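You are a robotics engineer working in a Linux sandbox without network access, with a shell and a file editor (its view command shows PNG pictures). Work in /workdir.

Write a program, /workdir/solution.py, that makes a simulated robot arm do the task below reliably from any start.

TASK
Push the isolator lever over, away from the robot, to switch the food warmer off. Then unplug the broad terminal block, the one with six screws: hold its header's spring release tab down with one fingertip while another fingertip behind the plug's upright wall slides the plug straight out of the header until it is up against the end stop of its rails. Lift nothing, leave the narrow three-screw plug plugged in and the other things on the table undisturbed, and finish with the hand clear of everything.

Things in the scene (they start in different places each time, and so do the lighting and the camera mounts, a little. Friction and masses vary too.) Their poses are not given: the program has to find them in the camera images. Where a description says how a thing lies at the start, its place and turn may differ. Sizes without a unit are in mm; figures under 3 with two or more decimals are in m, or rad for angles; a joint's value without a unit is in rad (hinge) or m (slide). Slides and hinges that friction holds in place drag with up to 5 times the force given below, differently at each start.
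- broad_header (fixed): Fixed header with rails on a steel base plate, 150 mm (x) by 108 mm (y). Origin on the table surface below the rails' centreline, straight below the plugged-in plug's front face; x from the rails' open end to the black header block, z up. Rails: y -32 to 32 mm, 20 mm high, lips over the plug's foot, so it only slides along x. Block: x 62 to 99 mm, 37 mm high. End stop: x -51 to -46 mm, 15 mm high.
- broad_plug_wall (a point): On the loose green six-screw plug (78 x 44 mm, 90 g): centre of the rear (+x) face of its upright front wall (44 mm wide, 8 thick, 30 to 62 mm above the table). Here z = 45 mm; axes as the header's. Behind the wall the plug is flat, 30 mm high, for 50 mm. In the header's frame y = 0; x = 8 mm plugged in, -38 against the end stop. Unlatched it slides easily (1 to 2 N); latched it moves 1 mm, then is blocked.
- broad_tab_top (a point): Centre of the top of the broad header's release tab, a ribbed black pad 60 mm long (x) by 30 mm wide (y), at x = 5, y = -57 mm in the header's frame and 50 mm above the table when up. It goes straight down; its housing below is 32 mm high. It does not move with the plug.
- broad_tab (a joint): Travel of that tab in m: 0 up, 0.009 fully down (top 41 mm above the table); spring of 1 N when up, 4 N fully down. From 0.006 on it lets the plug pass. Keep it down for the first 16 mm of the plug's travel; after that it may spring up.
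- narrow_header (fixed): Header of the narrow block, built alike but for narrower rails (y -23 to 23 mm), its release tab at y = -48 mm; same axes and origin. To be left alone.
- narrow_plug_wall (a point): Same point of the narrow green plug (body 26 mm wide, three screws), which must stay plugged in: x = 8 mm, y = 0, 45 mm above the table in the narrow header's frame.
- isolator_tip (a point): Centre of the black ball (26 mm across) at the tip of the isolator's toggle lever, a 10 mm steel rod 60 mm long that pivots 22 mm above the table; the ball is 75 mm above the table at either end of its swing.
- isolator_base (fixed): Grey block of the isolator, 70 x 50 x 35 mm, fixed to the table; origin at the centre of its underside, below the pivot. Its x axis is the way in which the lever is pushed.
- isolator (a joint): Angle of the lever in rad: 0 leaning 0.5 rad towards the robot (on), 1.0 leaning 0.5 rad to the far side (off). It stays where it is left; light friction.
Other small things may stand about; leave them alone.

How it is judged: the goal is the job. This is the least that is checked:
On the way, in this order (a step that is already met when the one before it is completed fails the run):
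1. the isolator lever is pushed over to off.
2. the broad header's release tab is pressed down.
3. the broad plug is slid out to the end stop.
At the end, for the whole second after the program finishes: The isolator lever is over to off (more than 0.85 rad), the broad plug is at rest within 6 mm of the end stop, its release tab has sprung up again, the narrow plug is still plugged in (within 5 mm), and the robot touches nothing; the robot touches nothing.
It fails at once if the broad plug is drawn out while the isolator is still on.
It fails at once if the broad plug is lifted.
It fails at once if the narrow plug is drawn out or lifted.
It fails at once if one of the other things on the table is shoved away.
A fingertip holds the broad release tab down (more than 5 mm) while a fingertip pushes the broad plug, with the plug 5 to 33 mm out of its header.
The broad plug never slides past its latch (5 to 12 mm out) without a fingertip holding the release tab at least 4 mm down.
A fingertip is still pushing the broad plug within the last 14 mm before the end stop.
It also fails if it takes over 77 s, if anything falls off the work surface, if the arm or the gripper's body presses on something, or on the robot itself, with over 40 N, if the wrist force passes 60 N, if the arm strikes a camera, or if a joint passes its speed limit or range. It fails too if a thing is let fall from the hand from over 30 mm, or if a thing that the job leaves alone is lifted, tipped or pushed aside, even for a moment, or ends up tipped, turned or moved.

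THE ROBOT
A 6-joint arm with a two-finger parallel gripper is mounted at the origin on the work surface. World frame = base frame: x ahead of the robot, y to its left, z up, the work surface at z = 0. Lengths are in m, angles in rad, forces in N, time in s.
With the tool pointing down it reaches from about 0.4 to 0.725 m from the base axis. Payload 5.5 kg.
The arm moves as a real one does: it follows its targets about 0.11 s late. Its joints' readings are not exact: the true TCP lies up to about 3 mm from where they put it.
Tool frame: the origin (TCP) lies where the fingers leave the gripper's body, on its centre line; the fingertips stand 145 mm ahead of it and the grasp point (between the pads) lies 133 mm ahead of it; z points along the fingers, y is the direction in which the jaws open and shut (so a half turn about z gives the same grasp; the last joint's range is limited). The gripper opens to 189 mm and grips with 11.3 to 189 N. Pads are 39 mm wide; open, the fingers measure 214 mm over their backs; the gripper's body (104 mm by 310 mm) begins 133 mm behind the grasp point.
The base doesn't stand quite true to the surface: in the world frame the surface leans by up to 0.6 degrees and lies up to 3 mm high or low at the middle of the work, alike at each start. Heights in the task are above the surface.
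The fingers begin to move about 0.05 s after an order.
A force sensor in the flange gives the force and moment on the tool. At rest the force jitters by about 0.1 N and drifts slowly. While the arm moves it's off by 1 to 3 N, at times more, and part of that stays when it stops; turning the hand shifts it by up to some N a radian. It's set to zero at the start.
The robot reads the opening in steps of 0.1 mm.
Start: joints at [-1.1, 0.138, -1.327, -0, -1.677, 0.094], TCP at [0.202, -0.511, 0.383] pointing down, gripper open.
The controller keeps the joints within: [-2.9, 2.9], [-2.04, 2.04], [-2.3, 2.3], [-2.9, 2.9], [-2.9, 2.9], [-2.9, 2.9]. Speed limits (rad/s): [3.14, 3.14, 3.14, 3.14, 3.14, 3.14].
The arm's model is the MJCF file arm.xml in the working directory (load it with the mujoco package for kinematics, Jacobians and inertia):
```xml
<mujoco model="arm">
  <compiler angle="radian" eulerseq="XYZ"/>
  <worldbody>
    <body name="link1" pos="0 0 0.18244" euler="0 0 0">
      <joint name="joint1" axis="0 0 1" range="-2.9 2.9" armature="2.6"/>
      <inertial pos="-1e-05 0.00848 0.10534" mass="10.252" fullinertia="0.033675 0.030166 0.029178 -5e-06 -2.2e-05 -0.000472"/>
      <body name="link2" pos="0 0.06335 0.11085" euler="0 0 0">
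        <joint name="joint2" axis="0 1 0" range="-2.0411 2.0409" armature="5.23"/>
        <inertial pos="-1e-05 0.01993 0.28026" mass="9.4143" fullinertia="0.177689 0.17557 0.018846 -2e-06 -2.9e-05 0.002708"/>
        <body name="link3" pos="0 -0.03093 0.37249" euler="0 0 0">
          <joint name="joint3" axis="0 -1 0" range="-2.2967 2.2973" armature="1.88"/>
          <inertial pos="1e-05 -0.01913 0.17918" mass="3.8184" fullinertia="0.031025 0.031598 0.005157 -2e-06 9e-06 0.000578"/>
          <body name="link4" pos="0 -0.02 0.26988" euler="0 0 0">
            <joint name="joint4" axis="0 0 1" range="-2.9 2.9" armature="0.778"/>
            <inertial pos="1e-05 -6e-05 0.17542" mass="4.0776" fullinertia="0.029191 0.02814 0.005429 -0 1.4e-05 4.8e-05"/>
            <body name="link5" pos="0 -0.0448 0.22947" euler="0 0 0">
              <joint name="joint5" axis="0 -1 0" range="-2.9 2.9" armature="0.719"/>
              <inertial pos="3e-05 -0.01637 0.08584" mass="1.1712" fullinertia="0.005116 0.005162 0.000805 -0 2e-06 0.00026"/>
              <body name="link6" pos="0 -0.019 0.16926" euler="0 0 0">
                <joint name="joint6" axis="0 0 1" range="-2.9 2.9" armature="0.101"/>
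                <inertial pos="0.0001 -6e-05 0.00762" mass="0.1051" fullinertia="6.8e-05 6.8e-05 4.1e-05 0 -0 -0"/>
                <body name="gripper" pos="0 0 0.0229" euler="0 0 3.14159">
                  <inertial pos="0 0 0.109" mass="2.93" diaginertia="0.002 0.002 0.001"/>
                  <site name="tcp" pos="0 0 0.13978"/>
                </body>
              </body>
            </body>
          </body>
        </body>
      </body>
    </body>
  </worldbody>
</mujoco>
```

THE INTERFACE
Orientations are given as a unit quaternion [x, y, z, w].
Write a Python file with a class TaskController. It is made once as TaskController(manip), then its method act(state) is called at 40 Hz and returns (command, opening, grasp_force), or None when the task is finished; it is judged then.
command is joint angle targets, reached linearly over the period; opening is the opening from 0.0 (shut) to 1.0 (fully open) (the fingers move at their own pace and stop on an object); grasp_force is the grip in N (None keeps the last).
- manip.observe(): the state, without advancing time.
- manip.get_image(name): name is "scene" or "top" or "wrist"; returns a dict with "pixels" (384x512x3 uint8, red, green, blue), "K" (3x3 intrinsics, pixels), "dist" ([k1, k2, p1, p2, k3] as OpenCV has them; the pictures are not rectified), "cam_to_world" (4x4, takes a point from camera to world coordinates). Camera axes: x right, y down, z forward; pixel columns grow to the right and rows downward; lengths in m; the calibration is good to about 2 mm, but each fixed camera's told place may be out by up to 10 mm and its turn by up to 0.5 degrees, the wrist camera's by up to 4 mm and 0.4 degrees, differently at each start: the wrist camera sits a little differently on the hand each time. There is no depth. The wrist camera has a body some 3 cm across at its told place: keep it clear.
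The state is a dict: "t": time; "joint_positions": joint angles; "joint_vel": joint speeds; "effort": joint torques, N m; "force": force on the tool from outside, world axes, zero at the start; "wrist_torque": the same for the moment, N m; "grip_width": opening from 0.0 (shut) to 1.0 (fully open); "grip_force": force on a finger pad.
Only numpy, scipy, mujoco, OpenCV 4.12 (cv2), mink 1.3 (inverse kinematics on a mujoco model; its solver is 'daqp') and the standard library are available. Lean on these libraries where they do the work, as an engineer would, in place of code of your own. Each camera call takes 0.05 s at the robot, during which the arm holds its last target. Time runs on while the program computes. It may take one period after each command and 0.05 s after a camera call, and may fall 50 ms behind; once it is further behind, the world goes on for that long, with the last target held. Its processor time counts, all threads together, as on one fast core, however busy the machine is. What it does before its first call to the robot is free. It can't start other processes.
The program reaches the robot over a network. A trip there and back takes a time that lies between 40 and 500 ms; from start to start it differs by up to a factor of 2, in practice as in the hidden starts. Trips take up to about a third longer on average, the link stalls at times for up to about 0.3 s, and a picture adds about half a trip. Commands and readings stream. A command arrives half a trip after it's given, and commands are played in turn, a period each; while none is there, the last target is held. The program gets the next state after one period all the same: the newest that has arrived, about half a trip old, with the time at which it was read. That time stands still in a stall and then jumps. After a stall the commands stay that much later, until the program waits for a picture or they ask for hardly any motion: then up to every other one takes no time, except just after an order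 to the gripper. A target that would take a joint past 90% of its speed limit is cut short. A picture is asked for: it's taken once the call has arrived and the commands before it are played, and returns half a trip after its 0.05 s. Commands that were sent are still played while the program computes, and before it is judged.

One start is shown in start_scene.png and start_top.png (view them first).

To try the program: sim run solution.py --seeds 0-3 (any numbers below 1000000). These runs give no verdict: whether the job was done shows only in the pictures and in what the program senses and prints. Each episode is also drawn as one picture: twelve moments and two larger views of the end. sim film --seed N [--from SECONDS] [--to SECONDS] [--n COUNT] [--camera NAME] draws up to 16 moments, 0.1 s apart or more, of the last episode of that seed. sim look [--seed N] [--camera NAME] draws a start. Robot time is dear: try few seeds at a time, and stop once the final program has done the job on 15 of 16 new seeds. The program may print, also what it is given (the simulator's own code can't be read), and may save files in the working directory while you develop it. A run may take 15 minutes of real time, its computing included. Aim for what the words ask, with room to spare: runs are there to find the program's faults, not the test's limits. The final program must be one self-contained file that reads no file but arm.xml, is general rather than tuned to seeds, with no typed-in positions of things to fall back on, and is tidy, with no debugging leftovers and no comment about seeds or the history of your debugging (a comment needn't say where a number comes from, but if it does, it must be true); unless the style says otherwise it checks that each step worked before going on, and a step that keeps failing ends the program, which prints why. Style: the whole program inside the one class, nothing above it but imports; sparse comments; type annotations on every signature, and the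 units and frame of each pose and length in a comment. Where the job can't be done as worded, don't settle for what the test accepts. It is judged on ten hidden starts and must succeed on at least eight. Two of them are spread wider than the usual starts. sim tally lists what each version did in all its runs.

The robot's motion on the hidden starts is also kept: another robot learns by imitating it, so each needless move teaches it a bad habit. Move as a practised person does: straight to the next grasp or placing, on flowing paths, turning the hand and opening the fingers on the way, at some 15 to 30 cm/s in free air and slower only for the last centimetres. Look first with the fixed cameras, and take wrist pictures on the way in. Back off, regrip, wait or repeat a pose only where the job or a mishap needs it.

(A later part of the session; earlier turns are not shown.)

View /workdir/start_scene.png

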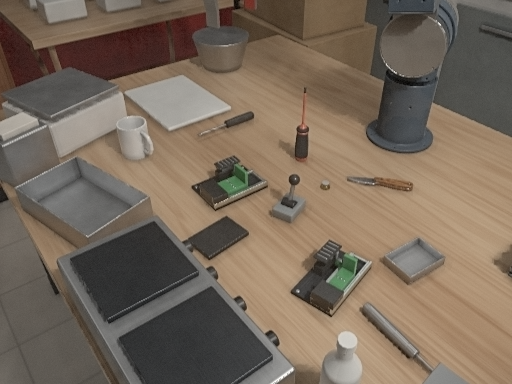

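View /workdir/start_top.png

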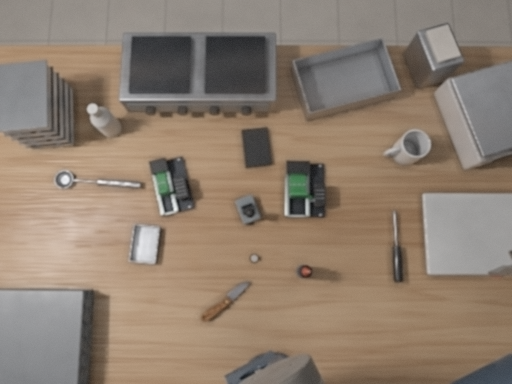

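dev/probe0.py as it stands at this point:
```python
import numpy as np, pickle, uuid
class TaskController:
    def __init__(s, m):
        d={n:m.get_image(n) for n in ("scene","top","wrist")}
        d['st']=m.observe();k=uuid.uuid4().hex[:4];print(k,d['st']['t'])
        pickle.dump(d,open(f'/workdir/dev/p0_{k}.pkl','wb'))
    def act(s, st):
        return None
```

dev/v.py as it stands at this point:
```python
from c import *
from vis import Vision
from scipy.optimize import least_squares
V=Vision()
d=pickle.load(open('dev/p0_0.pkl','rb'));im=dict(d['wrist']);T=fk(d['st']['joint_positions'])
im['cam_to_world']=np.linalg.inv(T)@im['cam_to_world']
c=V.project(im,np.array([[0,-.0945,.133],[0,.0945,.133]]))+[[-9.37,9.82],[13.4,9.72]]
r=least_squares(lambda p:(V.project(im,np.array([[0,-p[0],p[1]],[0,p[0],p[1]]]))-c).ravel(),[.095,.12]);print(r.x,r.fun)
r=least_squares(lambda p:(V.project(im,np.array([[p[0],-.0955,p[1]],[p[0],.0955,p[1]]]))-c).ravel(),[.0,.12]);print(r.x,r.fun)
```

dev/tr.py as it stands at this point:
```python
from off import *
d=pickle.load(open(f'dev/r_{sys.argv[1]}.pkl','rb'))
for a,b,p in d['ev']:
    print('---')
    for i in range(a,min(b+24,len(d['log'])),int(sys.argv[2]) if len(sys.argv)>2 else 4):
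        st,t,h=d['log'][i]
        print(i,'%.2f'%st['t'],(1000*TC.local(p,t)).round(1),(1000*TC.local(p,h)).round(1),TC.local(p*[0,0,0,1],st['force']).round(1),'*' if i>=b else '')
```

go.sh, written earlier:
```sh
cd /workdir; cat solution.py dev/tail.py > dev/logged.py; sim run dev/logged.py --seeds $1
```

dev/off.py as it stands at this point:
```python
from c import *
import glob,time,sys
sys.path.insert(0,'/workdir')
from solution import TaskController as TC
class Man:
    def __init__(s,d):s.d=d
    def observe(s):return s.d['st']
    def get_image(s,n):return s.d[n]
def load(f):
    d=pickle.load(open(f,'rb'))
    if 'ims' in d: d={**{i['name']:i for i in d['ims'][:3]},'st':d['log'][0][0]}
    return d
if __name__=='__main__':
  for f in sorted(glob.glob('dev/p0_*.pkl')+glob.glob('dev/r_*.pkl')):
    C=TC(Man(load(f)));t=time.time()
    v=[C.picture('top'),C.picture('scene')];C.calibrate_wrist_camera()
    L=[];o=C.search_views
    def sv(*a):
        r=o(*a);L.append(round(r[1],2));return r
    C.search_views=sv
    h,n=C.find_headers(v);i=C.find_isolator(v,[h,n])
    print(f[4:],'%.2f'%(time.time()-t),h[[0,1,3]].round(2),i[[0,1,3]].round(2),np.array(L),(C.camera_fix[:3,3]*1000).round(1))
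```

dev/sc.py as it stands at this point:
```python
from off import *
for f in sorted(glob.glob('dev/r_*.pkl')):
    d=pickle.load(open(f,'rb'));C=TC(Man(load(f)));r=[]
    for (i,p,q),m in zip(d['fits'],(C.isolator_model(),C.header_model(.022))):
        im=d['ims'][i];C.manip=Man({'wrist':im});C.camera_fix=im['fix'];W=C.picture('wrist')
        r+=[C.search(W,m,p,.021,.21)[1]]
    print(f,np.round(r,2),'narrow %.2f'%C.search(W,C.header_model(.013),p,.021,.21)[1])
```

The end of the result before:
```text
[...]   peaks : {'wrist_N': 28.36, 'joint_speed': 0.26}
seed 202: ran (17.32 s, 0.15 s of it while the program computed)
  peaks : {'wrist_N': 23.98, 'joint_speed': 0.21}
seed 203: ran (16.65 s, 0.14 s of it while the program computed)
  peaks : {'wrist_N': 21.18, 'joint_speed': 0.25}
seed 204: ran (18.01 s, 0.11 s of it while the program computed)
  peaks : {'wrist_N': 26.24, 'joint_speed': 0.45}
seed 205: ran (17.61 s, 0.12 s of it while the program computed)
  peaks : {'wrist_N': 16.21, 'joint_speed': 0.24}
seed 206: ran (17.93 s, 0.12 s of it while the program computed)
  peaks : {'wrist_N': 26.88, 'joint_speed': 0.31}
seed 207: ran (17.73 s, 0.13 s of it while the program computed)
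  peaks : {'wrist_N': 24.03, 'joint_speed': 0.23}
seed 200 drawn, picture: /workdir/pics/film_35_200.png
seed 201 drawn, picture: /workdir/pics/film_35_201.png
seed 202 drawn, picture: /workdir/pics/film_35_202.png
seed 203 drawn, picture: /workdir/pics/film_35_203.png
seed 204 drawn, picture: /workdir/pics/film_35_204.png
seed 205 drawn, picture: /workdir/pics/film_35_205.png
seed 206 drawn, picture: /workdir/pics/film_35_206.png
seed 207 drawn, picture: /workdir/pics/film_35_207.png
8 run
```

```bash
cd /workdir; cat > dev/sh.py <<'E'
import cv2,sys,glob,numpy as np
o=[]
for s in sys.argv[1:]:
    a=cv2.imread(glob.glob(f'pics/film_*_{s}.png')[0])
    t=np.hstack([a[675:1050,:600],cv2.resize(a[470:640,950:1190],(530,375),interpolation=cv2.INTER_CUBIC),a[700:1075,700:1100]])
    cv2.putText(t,s,(5,50),0,1,(0,255,255),2);o.append(cv2.resize(t,None,fx=.66,fy=.66,interpolation=cv2.INTER_AREA))
cv2.imwrite('dev/v.png',np.vstack([np.hstack(o[i:i+2]) for i in range(0,len(o),2)]))
E
python dev/sh.py $(seq 200 207)
```

View /workdir/dev/v.png

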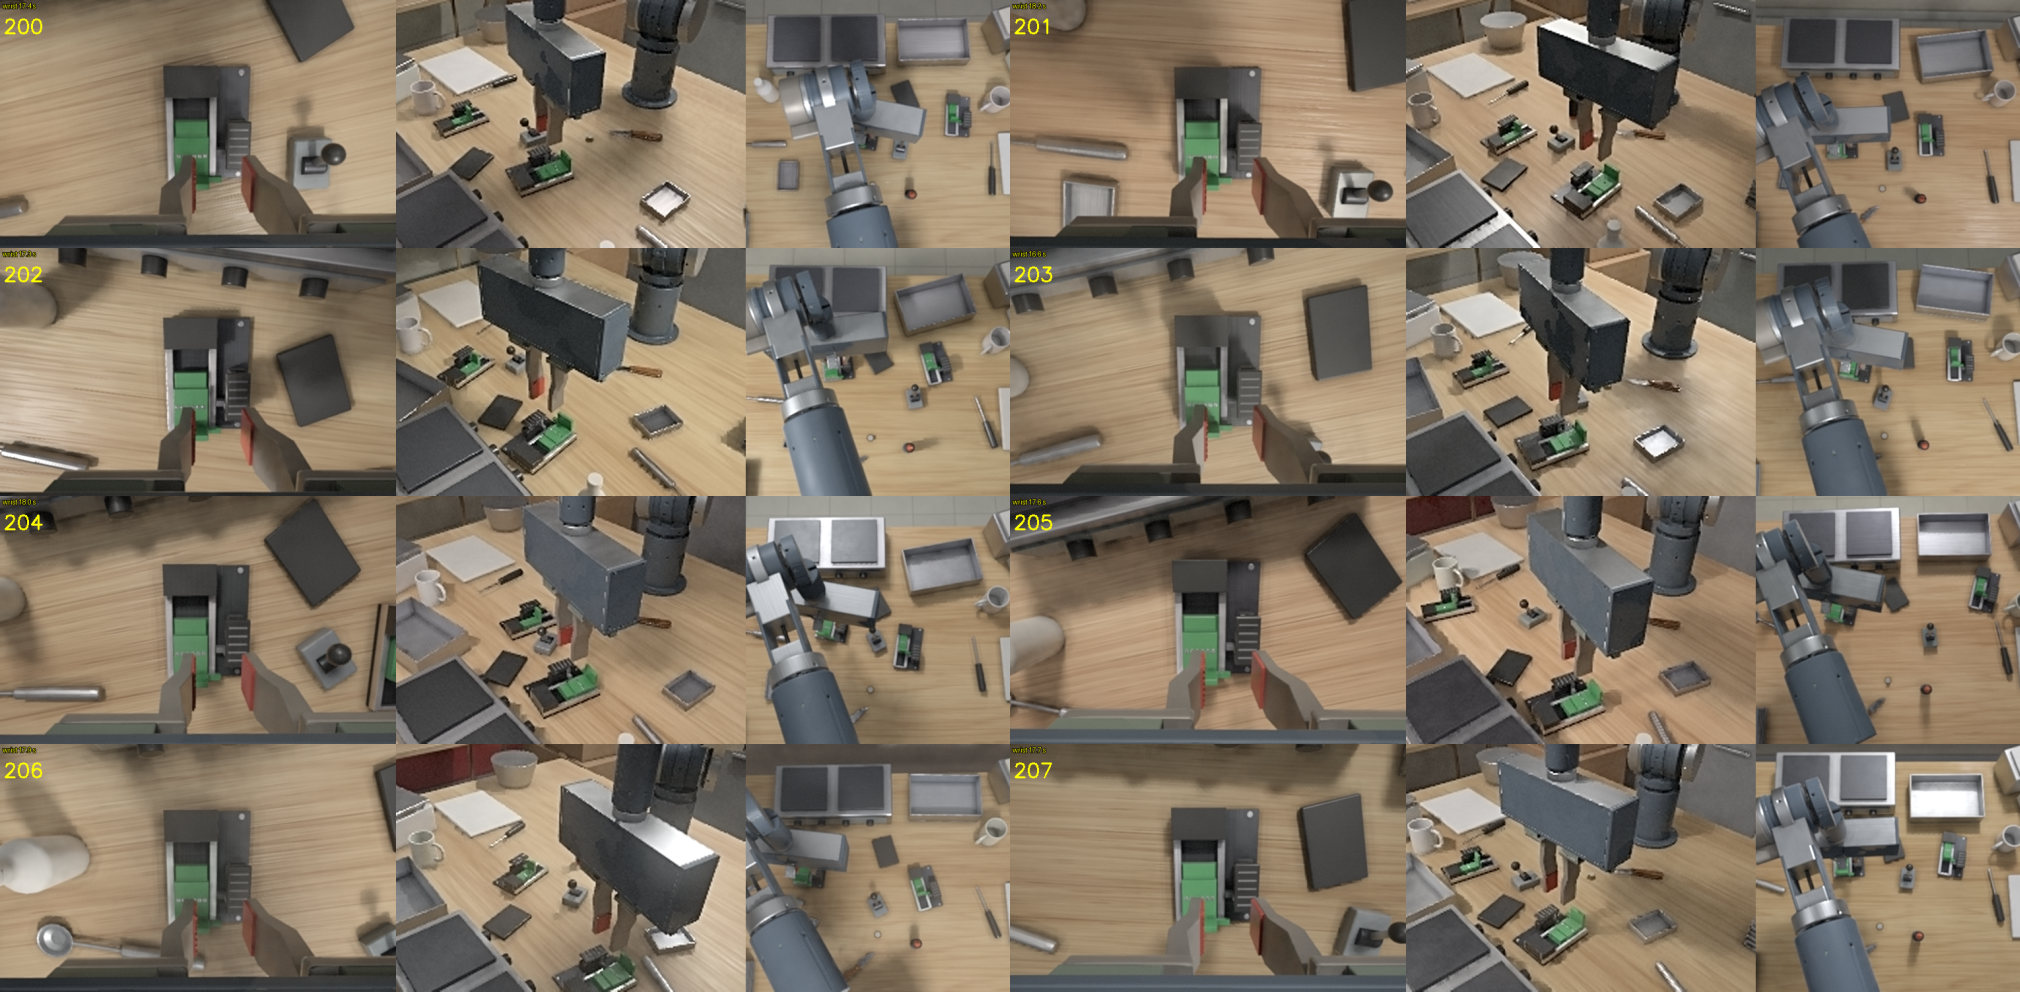

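```bash
cd /workdir; sim run solution.py --seeds 208-215 | sed 's/(forces.*limit)//' | grep -v drawn; python dev/sh.py $(seq 208 215); sim tally
```

View /workdir/dev/v.png

```text
seed 208: ran (17.64 s, 0.13 s of it while the program computed)
  peaks : {'wrist_N': 21.23, 'joint_speed': 0.24}
seed 209: ran (5.43 s, 0.12 s of it while the program computed)
  peaks : {'wrist_N': 4.83, 'joint_speed': 0.19}
  printed:
    Giving up: the wrist camera does not find the isolator
seed 210: ran (16.96 s, 0.12 s of it while the program computed)
  peaks : {'wrist_N': 21.78, 'joint_speed': 0.22}
seed 211: ran (20.77 s, 0.15 s of it while the program computed)
  peaks : {'wrist_N': 29.08, 'joint_speed': 0.25}
seed 212: ran (17.14 s, 0.13 s of it while the program computed)
  peaks : {'wrist_N': 24.44, 'joint_speed': 0.49}
seed 213: ran (17.37 s, 0.12 s of it while the program computed)
  peaks : {'wrist_N': 22.04, 'joint_speed': 0.27}
seed 214: ran (17.8 s, 0.11 s of it while the program computed)
  peaks : {'wrist_N': 25.88, 'joint_speed': 0.25}
seed 215: ran (17.63 s, 0.12 s of it while the program computed)
  peaks : {'wrist_N': 19.99, 'joint_speed': 0.22}
8 run
version 1, dev/probe.py: 2 runs, on seeds 0-1; peak wrist force 0 N, highest fall 0 mm, largest shift of a thing to be left alone 0 mm
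version 2, dev/probe.py: 1 runs, on seeds 0; peak wrist force 3 N, highest fall 0 mm, largest shift of a thing to be left alone 0 mm
version 3, dev/probe0.py: 8 runs, on seeds 2-9; peak wrist force 0 N, highest fall 0 mm, largest shift of a thing to be left alone 0 mm
version 4, dev/logged.py: 1 runs, on seeds 0; peak wrist force 28 N, highest fall 0 mm, largest shift of a thing to be left alone 0 mm
version 5, dev/logged.py: 3 runs, on seeds 1-3; peak wrist force 26 N, highest fall 0 mm, largest shift of a thing to be left alone 0 mm
version 6, dev/logged.py: 3 runs, on seeds 4-6; peak wrist force 31 N, highest fall 0 mm, largest shift of a thing to be left alone 0 mm
version 7, dev/inj.py: 1 runs, on seeds 7; peak wrist force 20 N, highest fall 0 mm, largest shift of a thing to be left alone 0 mm
version 8, dev/logged.py: 8 runs, on seeds 100-107; peak wrist force 28 N, highest fall 0 mm, largest shift of a thing to be left alone 0 mm
version 9, solution.py as it stands: 16 runs, on seeds 200-215; peak wrist force 29 N, highest fall 0 mm, largest shift of a thing to be left alone 0 mm
```

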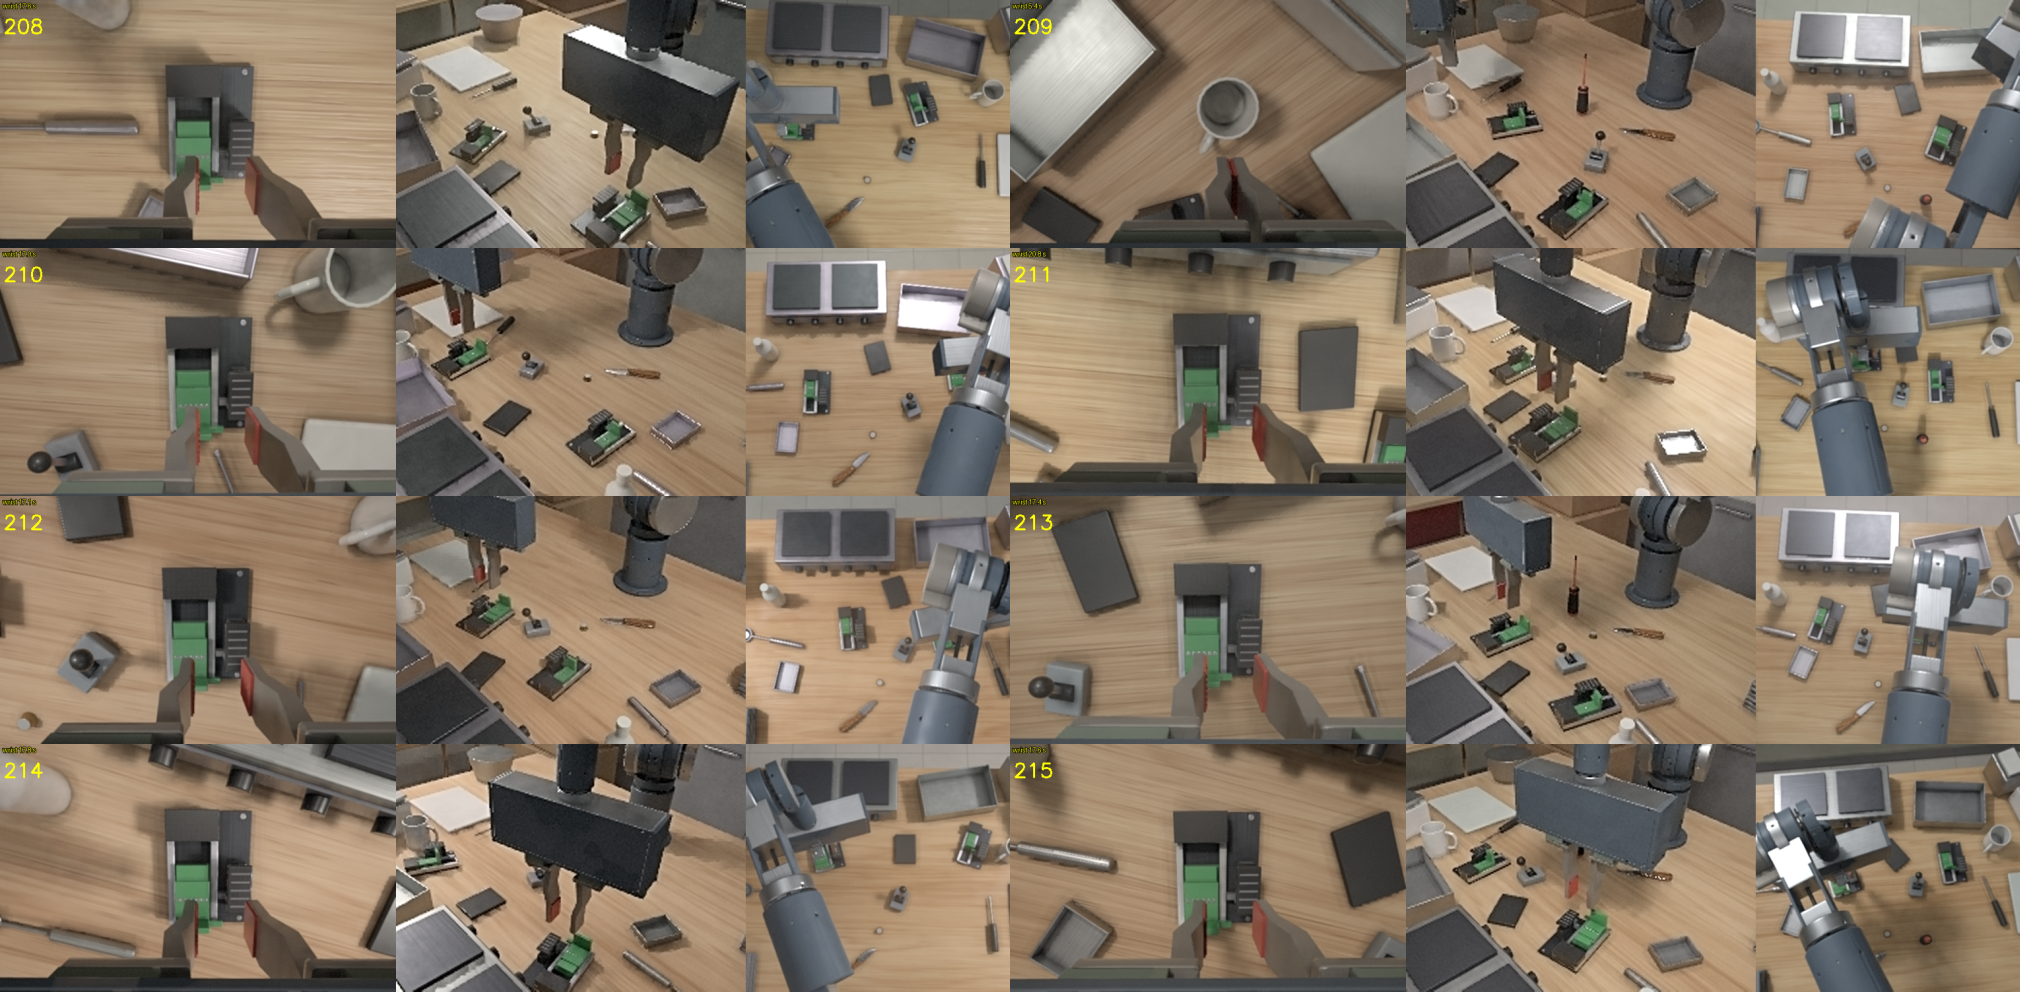

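```bash
cd /workdir; sim run dev/probe0.py --seeds 209 | tee dev/o.txt; sh dev/go.sh 211; K=$(grep -A1 printed dev/o.txt | tail -1 | awk '{print $1}'); cp dev/p0_$K.pkl dev/bad.pkl
cat > dev/v.py <<'E'
from off import *
C=TC(Man(load('dev/bad.pkl')));v=[C.picture('top'),C.picture('scene')]
o=C.search
def sv(*a):
    r=o(*a);print(r[0].round(3),round(r[1],2));return r
h,n=C.find_headers(v);C.search=sv;C.find_isolator(v,[h,n])
cv2.imwrite('dev/v.png',np.vstack([np.hstack([i['pixels'][...,::-1],(255*np.dstack([i['layers'][3],i['layers'][2],i['layers'][0]*.5])).astype(np.uint8)]) for i in v]).repeat(2,0).repeat(2,1))
E
python dev/v.py
```

View /workdir/dev/v.png

```text
seed 209: ran (2.01 s)
  peaks (forces smoothed over 0.04 s; joint_speed as a share of its limit): {'wrist_N': 0.06, 'joint_speed': 0.0}
  printed:
    4665 0.65
1 run
seed 211: ran (21.65 s, 0.15 s of it while the program computed)
  peaks (forces smoothed over 0.04 s; joint_speed as a share of its limit): {'wrist_N': 29.08, 'joint_speed': 0.25}
  printed:
    fit [ 0.4416 -0.0104  0.     -0.2258] [ 0.4411 -0.0105 -0.     -0.2   ] 0.66
    feel t=5.5 [-54.4  -0.5  64.3]
    fit [ 0.4411 -0.0105 -0.     -0.2   ] [ 4.411e-01 -1.100e-02 -1.000e-04 -1.985e-01] 0.54
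    feel t=10.4 [-1.8 -0.5 65.6]
    fit [0.5785 0.1434 0.     0.035 ] [0.5773 0.1409 0.0029 0.0807] 0.6
    feel t=15.3 [ 36.7 -28.4  40.3]
    feel t=18.2 [-18.1 -28.5  41.6]
    log 54f0 t 19.275
seed 211 drawn, picture: /workdir/pics/film_45_211.png
1 run
[ 0.422  0.11   0.    -0.83 ] 0.57
[ 0.418  0.129  0.    -0.805] 0.65
[ 0.672 -0.362  0.    -0.605] 0.6
[ 0.646 -0.335  0.    -0.695] 0.63
[0.226 0.468 0.    1.13 ] 0.58
[0.252 0.442 0.    0.98 ] 0.32
[0.094 0.469 0.    1.01 ] 0.55
[0.12  0.443 0.    0.86 ] 0.15
```

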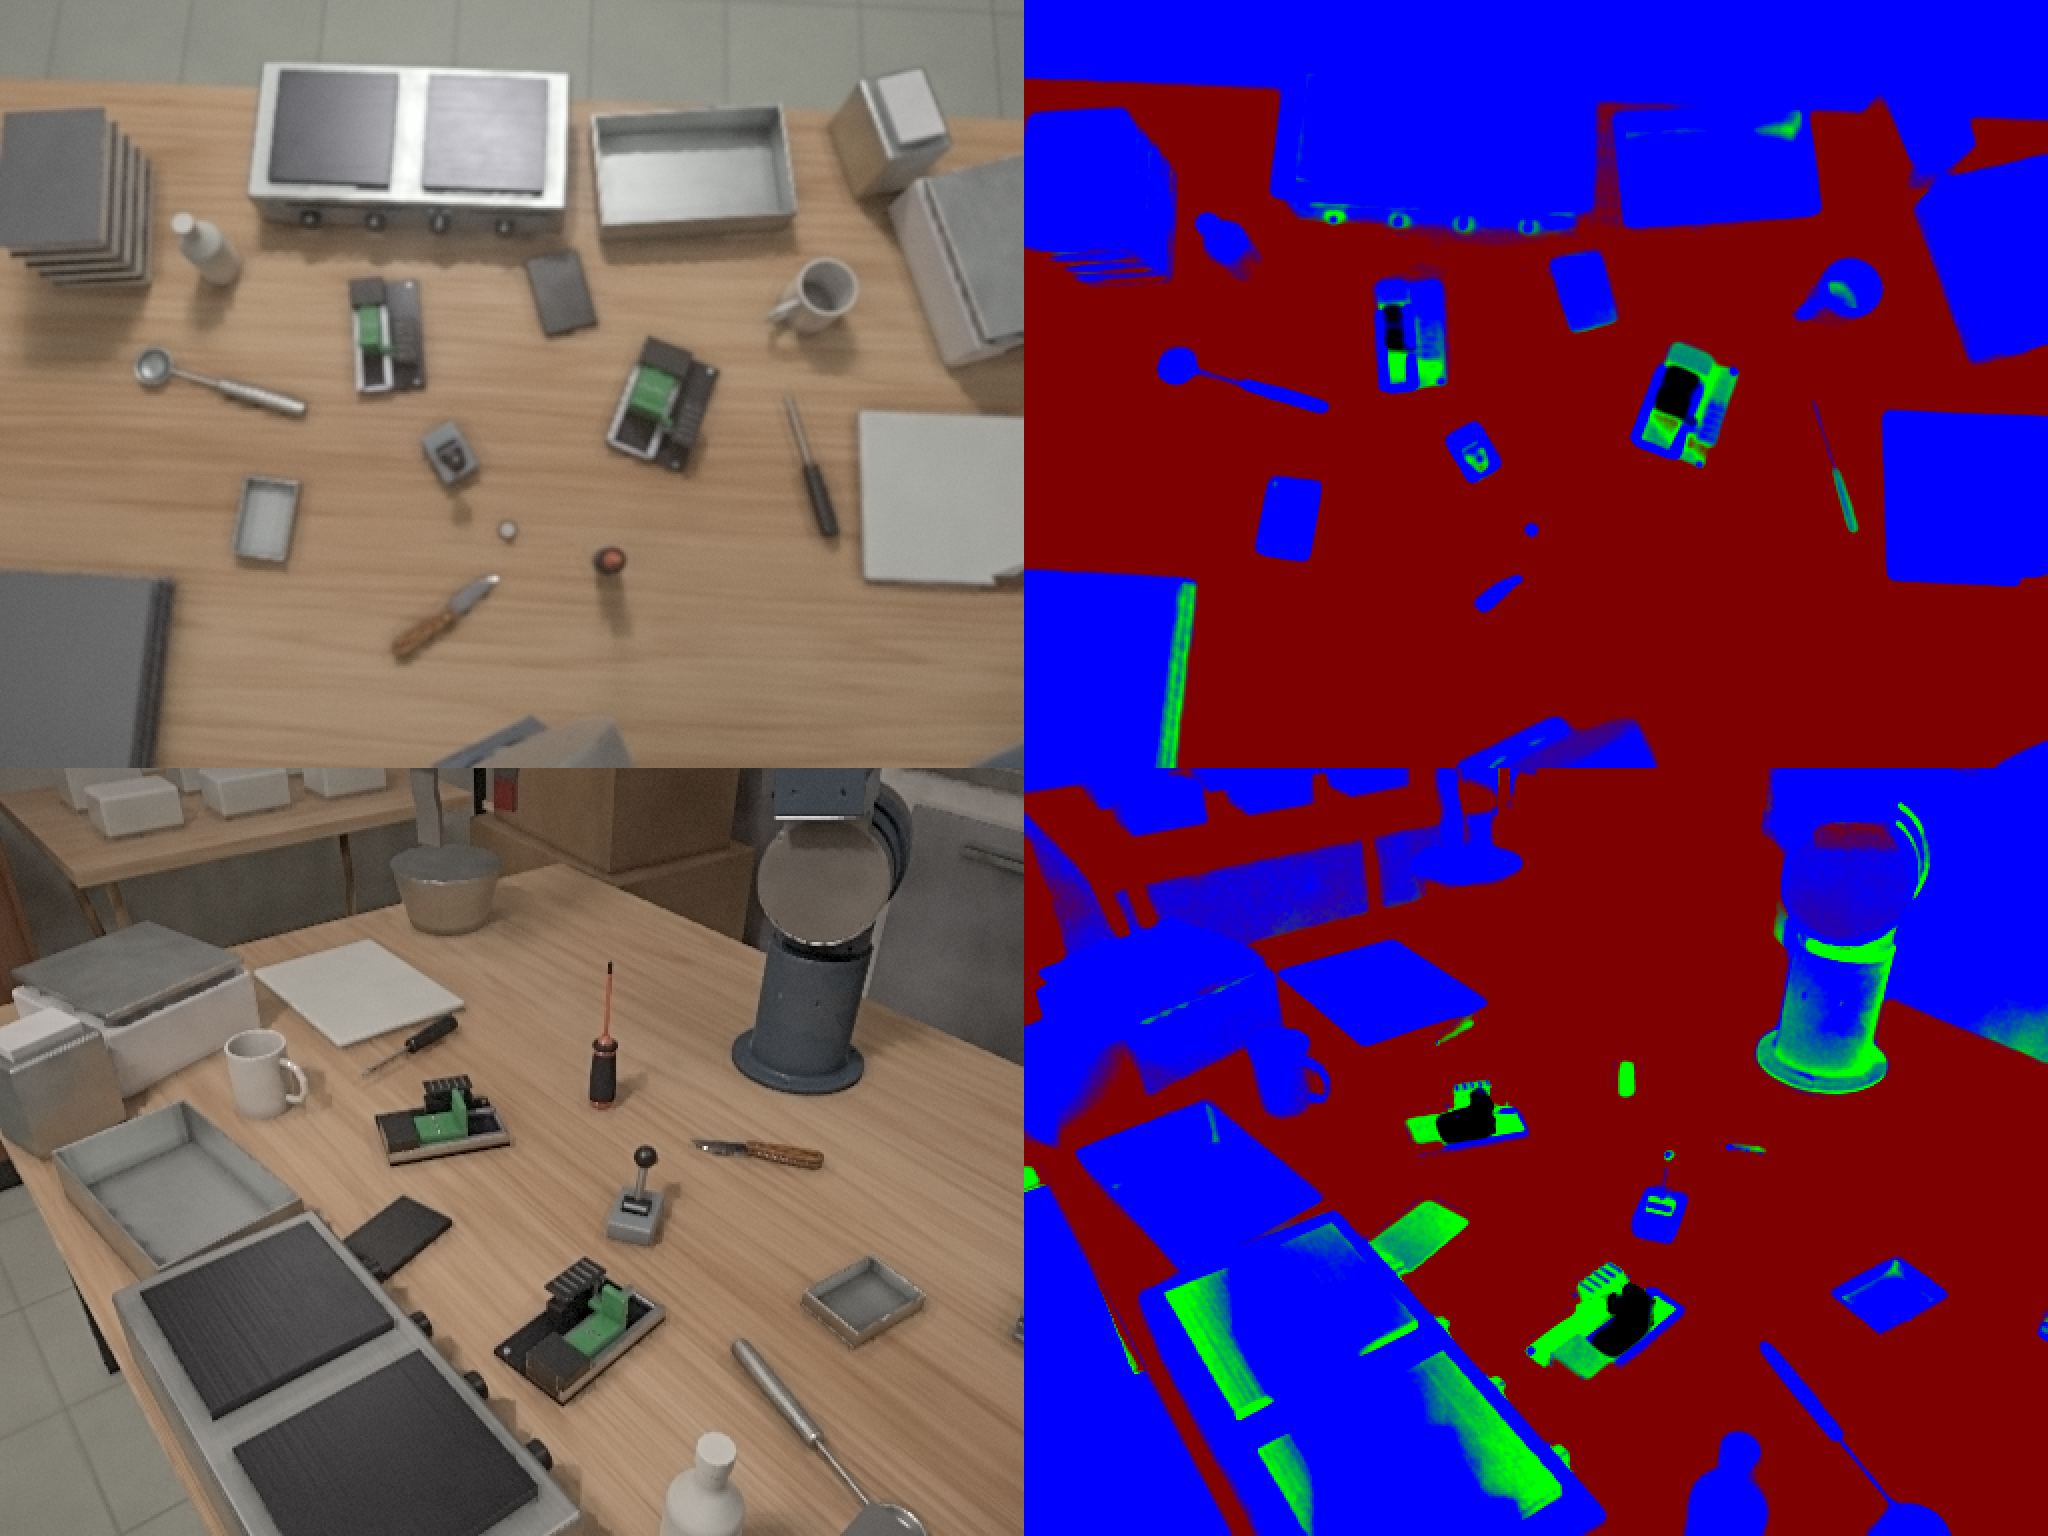

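```bash
cd /workdir; python dev/tr.py 54f0 1 | sed -n 46,90p
cat > dev/v.py <<'E'
from off import *
for f in sorted(glob.glob('dev/p0_*.pkl')+glob.glob('dev/r_*.pkl')):
    C=TC(Man(load(f)));v=[C.picture('top'),C.picture('scene')];h,n=C.find_headers(v);i=C.find_isolator(v,[h,n])
    P=C.place(i,np.array([[x,y,0] for x in np.linspace(-.095,.02,24) for y in(-.013,.013)]));r=[]
    for p,w in((h,.022),(n,.013)):
        L=np.array([C.local(p,q) for q in P])
        for b in C.header_model(w)[[5,7]]:
            r.append(np.hypot(np.maximum(np.maximum(b[0]-L[:,0],L[:,0]-b[1]),0),np.maximum(np.maximum(b[2]-L[:,1],L[:,1]-b[3]),0)).min())
    print(int(1000*min(r)),end=' ')
E
python dev/v.py
```

```text
151 5.13 [-52.1   0.   67. ] [-70.4   0.1  76.4] [-1.9  0.5 -1.5] 
152 5.16 [-50.4   0.   67. ] [-69.8   0.3  74.1] [-2.   0.2 -1.6] 
153 5.18 [-48.6   0.   67. ] [-69.    0.6  72.2] [-1.5  0.8 -1.7] 
154 5.21 [-46.9   0.   67. ] [-67.9   0.8  70.6] [-0.1  1.2  0.9] 
155 5.23 [-45.1   0.   67. ] [-67.2   0.8  69. ] [-0.4  1.8 -0.3] 
156 5.26 [-43.4   0.   67. ] [-66.7   0.6  67.3] [0.3 1.4 0.8] 
157 5.28 [-41.6   0.   67. ] [-66.5   0.2  65.5] [-1.3  0.9 -2.1] 
158 5.31 [-39.9  -0.   67. ] [-66.1  -0.2  64.2] [-3.3  0.2 -3. ] 
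159 5.33 [-38.1   0.   67. ] [-65.2  -0.5  63.4] [-2.5  0.1 -2.1] 
160 5.36 [-36.4   0.   67. ] [-63.7  -0.6  63.1] [-1.5  0.1 -1.4] 
161 5.38 [-34.6   0.   67. ] [-61.8  -0.6  63.1] [-0.9  0.6 -0.9] 
162 5.41 [-32.9   0.   67. ] [-59.6  -0.5  63.3] [-0.8  0.6 -0.4] 
163 5.43 [-31.1   0.   67. ] [-57.5  -0.4  63.6] [-6.4  0.8  3.6] 
164 5.46 [-29.4   0.   67. ] [-56.   -0.5  63.9] [-23.6   1.4  22.1] 
165 5.48 [-33.4   0.   66. ] [-54.4  -0.5  64.3] [-34.5   2.9  28.9] *
166 5.51 [-33.4   0.   66. ] [-52.6  -0.5  64.6] [-21.    4.4  20.7] *
167 5.53 [-33.4   0.   66. ] [-51.   -0.6  64.8] [-17.    4.2  17.7] *
168 5.56 [-33.5   0.   66. ] [-49.3  -0.6  64.9] [-14.4   4.   15.7] *
169 5.58 [-33.7   0.   66. ] [-47.4  -0.6  64.9] [-12.2   3.5  13.7] *
170 5.61 [-33.9   0.   65.9] [-45.4  -0.6  64.9] [-10.3   2.9  12. ] *
171 5.63 [-34.1   0.   65.9] [-43.5  -0.5  64.9] [-9.7  2.3 11.2] *
172 5.66 [-34.5   0.   65.8] [-41.5  -0.5  64.9] [-9.2  1.8  9.6] *
173 5.68 [-35.    0.   65.8] [-39.7  -0.5  64.9] [-7.8  1.8  8.8] *
174 5.71 [-35.6   0.   65.8] [-37.9  -0.4  64.8] [-4.   1.8  8.7] *
175 5.73 [-36.2   0.   65.8] [-36.7  -0.4  64.7] [-3.7  1.4  8.6] *
176 5.76 [-36.9   0.   66.1] [-36.3  -0.3  64.5] [-5.8  1.4  7.8] *
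177 5.78 [-37.6   0.   66.6] [-36.2  -0.3  64.3] [-7.8  1.8  6.6] *
178 5.81 [-38.3   0.   67.4] [-36.2  -0.3  64.3] [-7.8  1.6  8.1] *
179 5.83 [-38.9   0.   68.7] [-36.2  -0.3  64.3] [-7.9  1.6  7.8] *
180 5.86 [-39.5   0.   70.3] [-36.1  -0.3  64.3] [-7.9  1.4  7.9] *
181 5.88 [-40.    0.   72.5] [-36.1  -0.3  64.3] [-7.7  1.4  8.2] *
182 5.91 [-40.5   0.   75. ] [-36.1  -0.3  64.3] [-7.6  1.4  8. ] *
183 5.93 [-40.9   0.   78. ] [-36.1  -0.3  64.3] [-7.7  1.4  7.9] *
184 5.96 [-41.2   0.   81.3] [-36.1  -0.3  64.4] [-8.3  1.3  5.7] *
185 5.98 [-41.5  -0.   84.9] [-35.9  -0.3  64.6] [-6.   0.6  1.9] *
186 6.01 [-41.8  -0.   88.7] [-35.7  -0.2  65. ] [-4.5  0.  -2.6] *
187 6.03 [-42.1  -0.   92.7] [-35.5  -0.1  65.5] [-4.7  0.1 -4.6] *
188 6.06 [-42.5  -0.   96.8] [-35.2  -0.   66.1] [-4.2  0.9 -4.1] *
---
215 6.73 [-71.3  -1.1 170.1] [-68.3  -1.8 159.5] [-1.6  1.5  2.7] 
216 7.09 [-71.3  -1.1 170. ] [-71.6  -1.3 169.3] [-0.1  0.9 -0.1] 
217 7.12 [-71.3  -1.1 169.8] [-71.6  -1.3 169.4] [-0.2  0.8  0. ] 
218 7.14 [-71.3  -1.1 169.5] [-71.6  -1.3 169.5] [-0.1  0.7 -0.1] 
219 7.17 [-71.3  -1.1 168.8] [-71.6  -1.2 169.5] [-0.3  1.2 -0.2] 
220 7.19 [-71.3  -1.1 167.9] [-71.5  -1.2 169.6] [-0.1  1.  -0. ] 
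80 124 132 80 147 142 126 92 130 80 109 85 84 142 73 135 88 143 109 132 63 79 79 108 136 149 80 92
```

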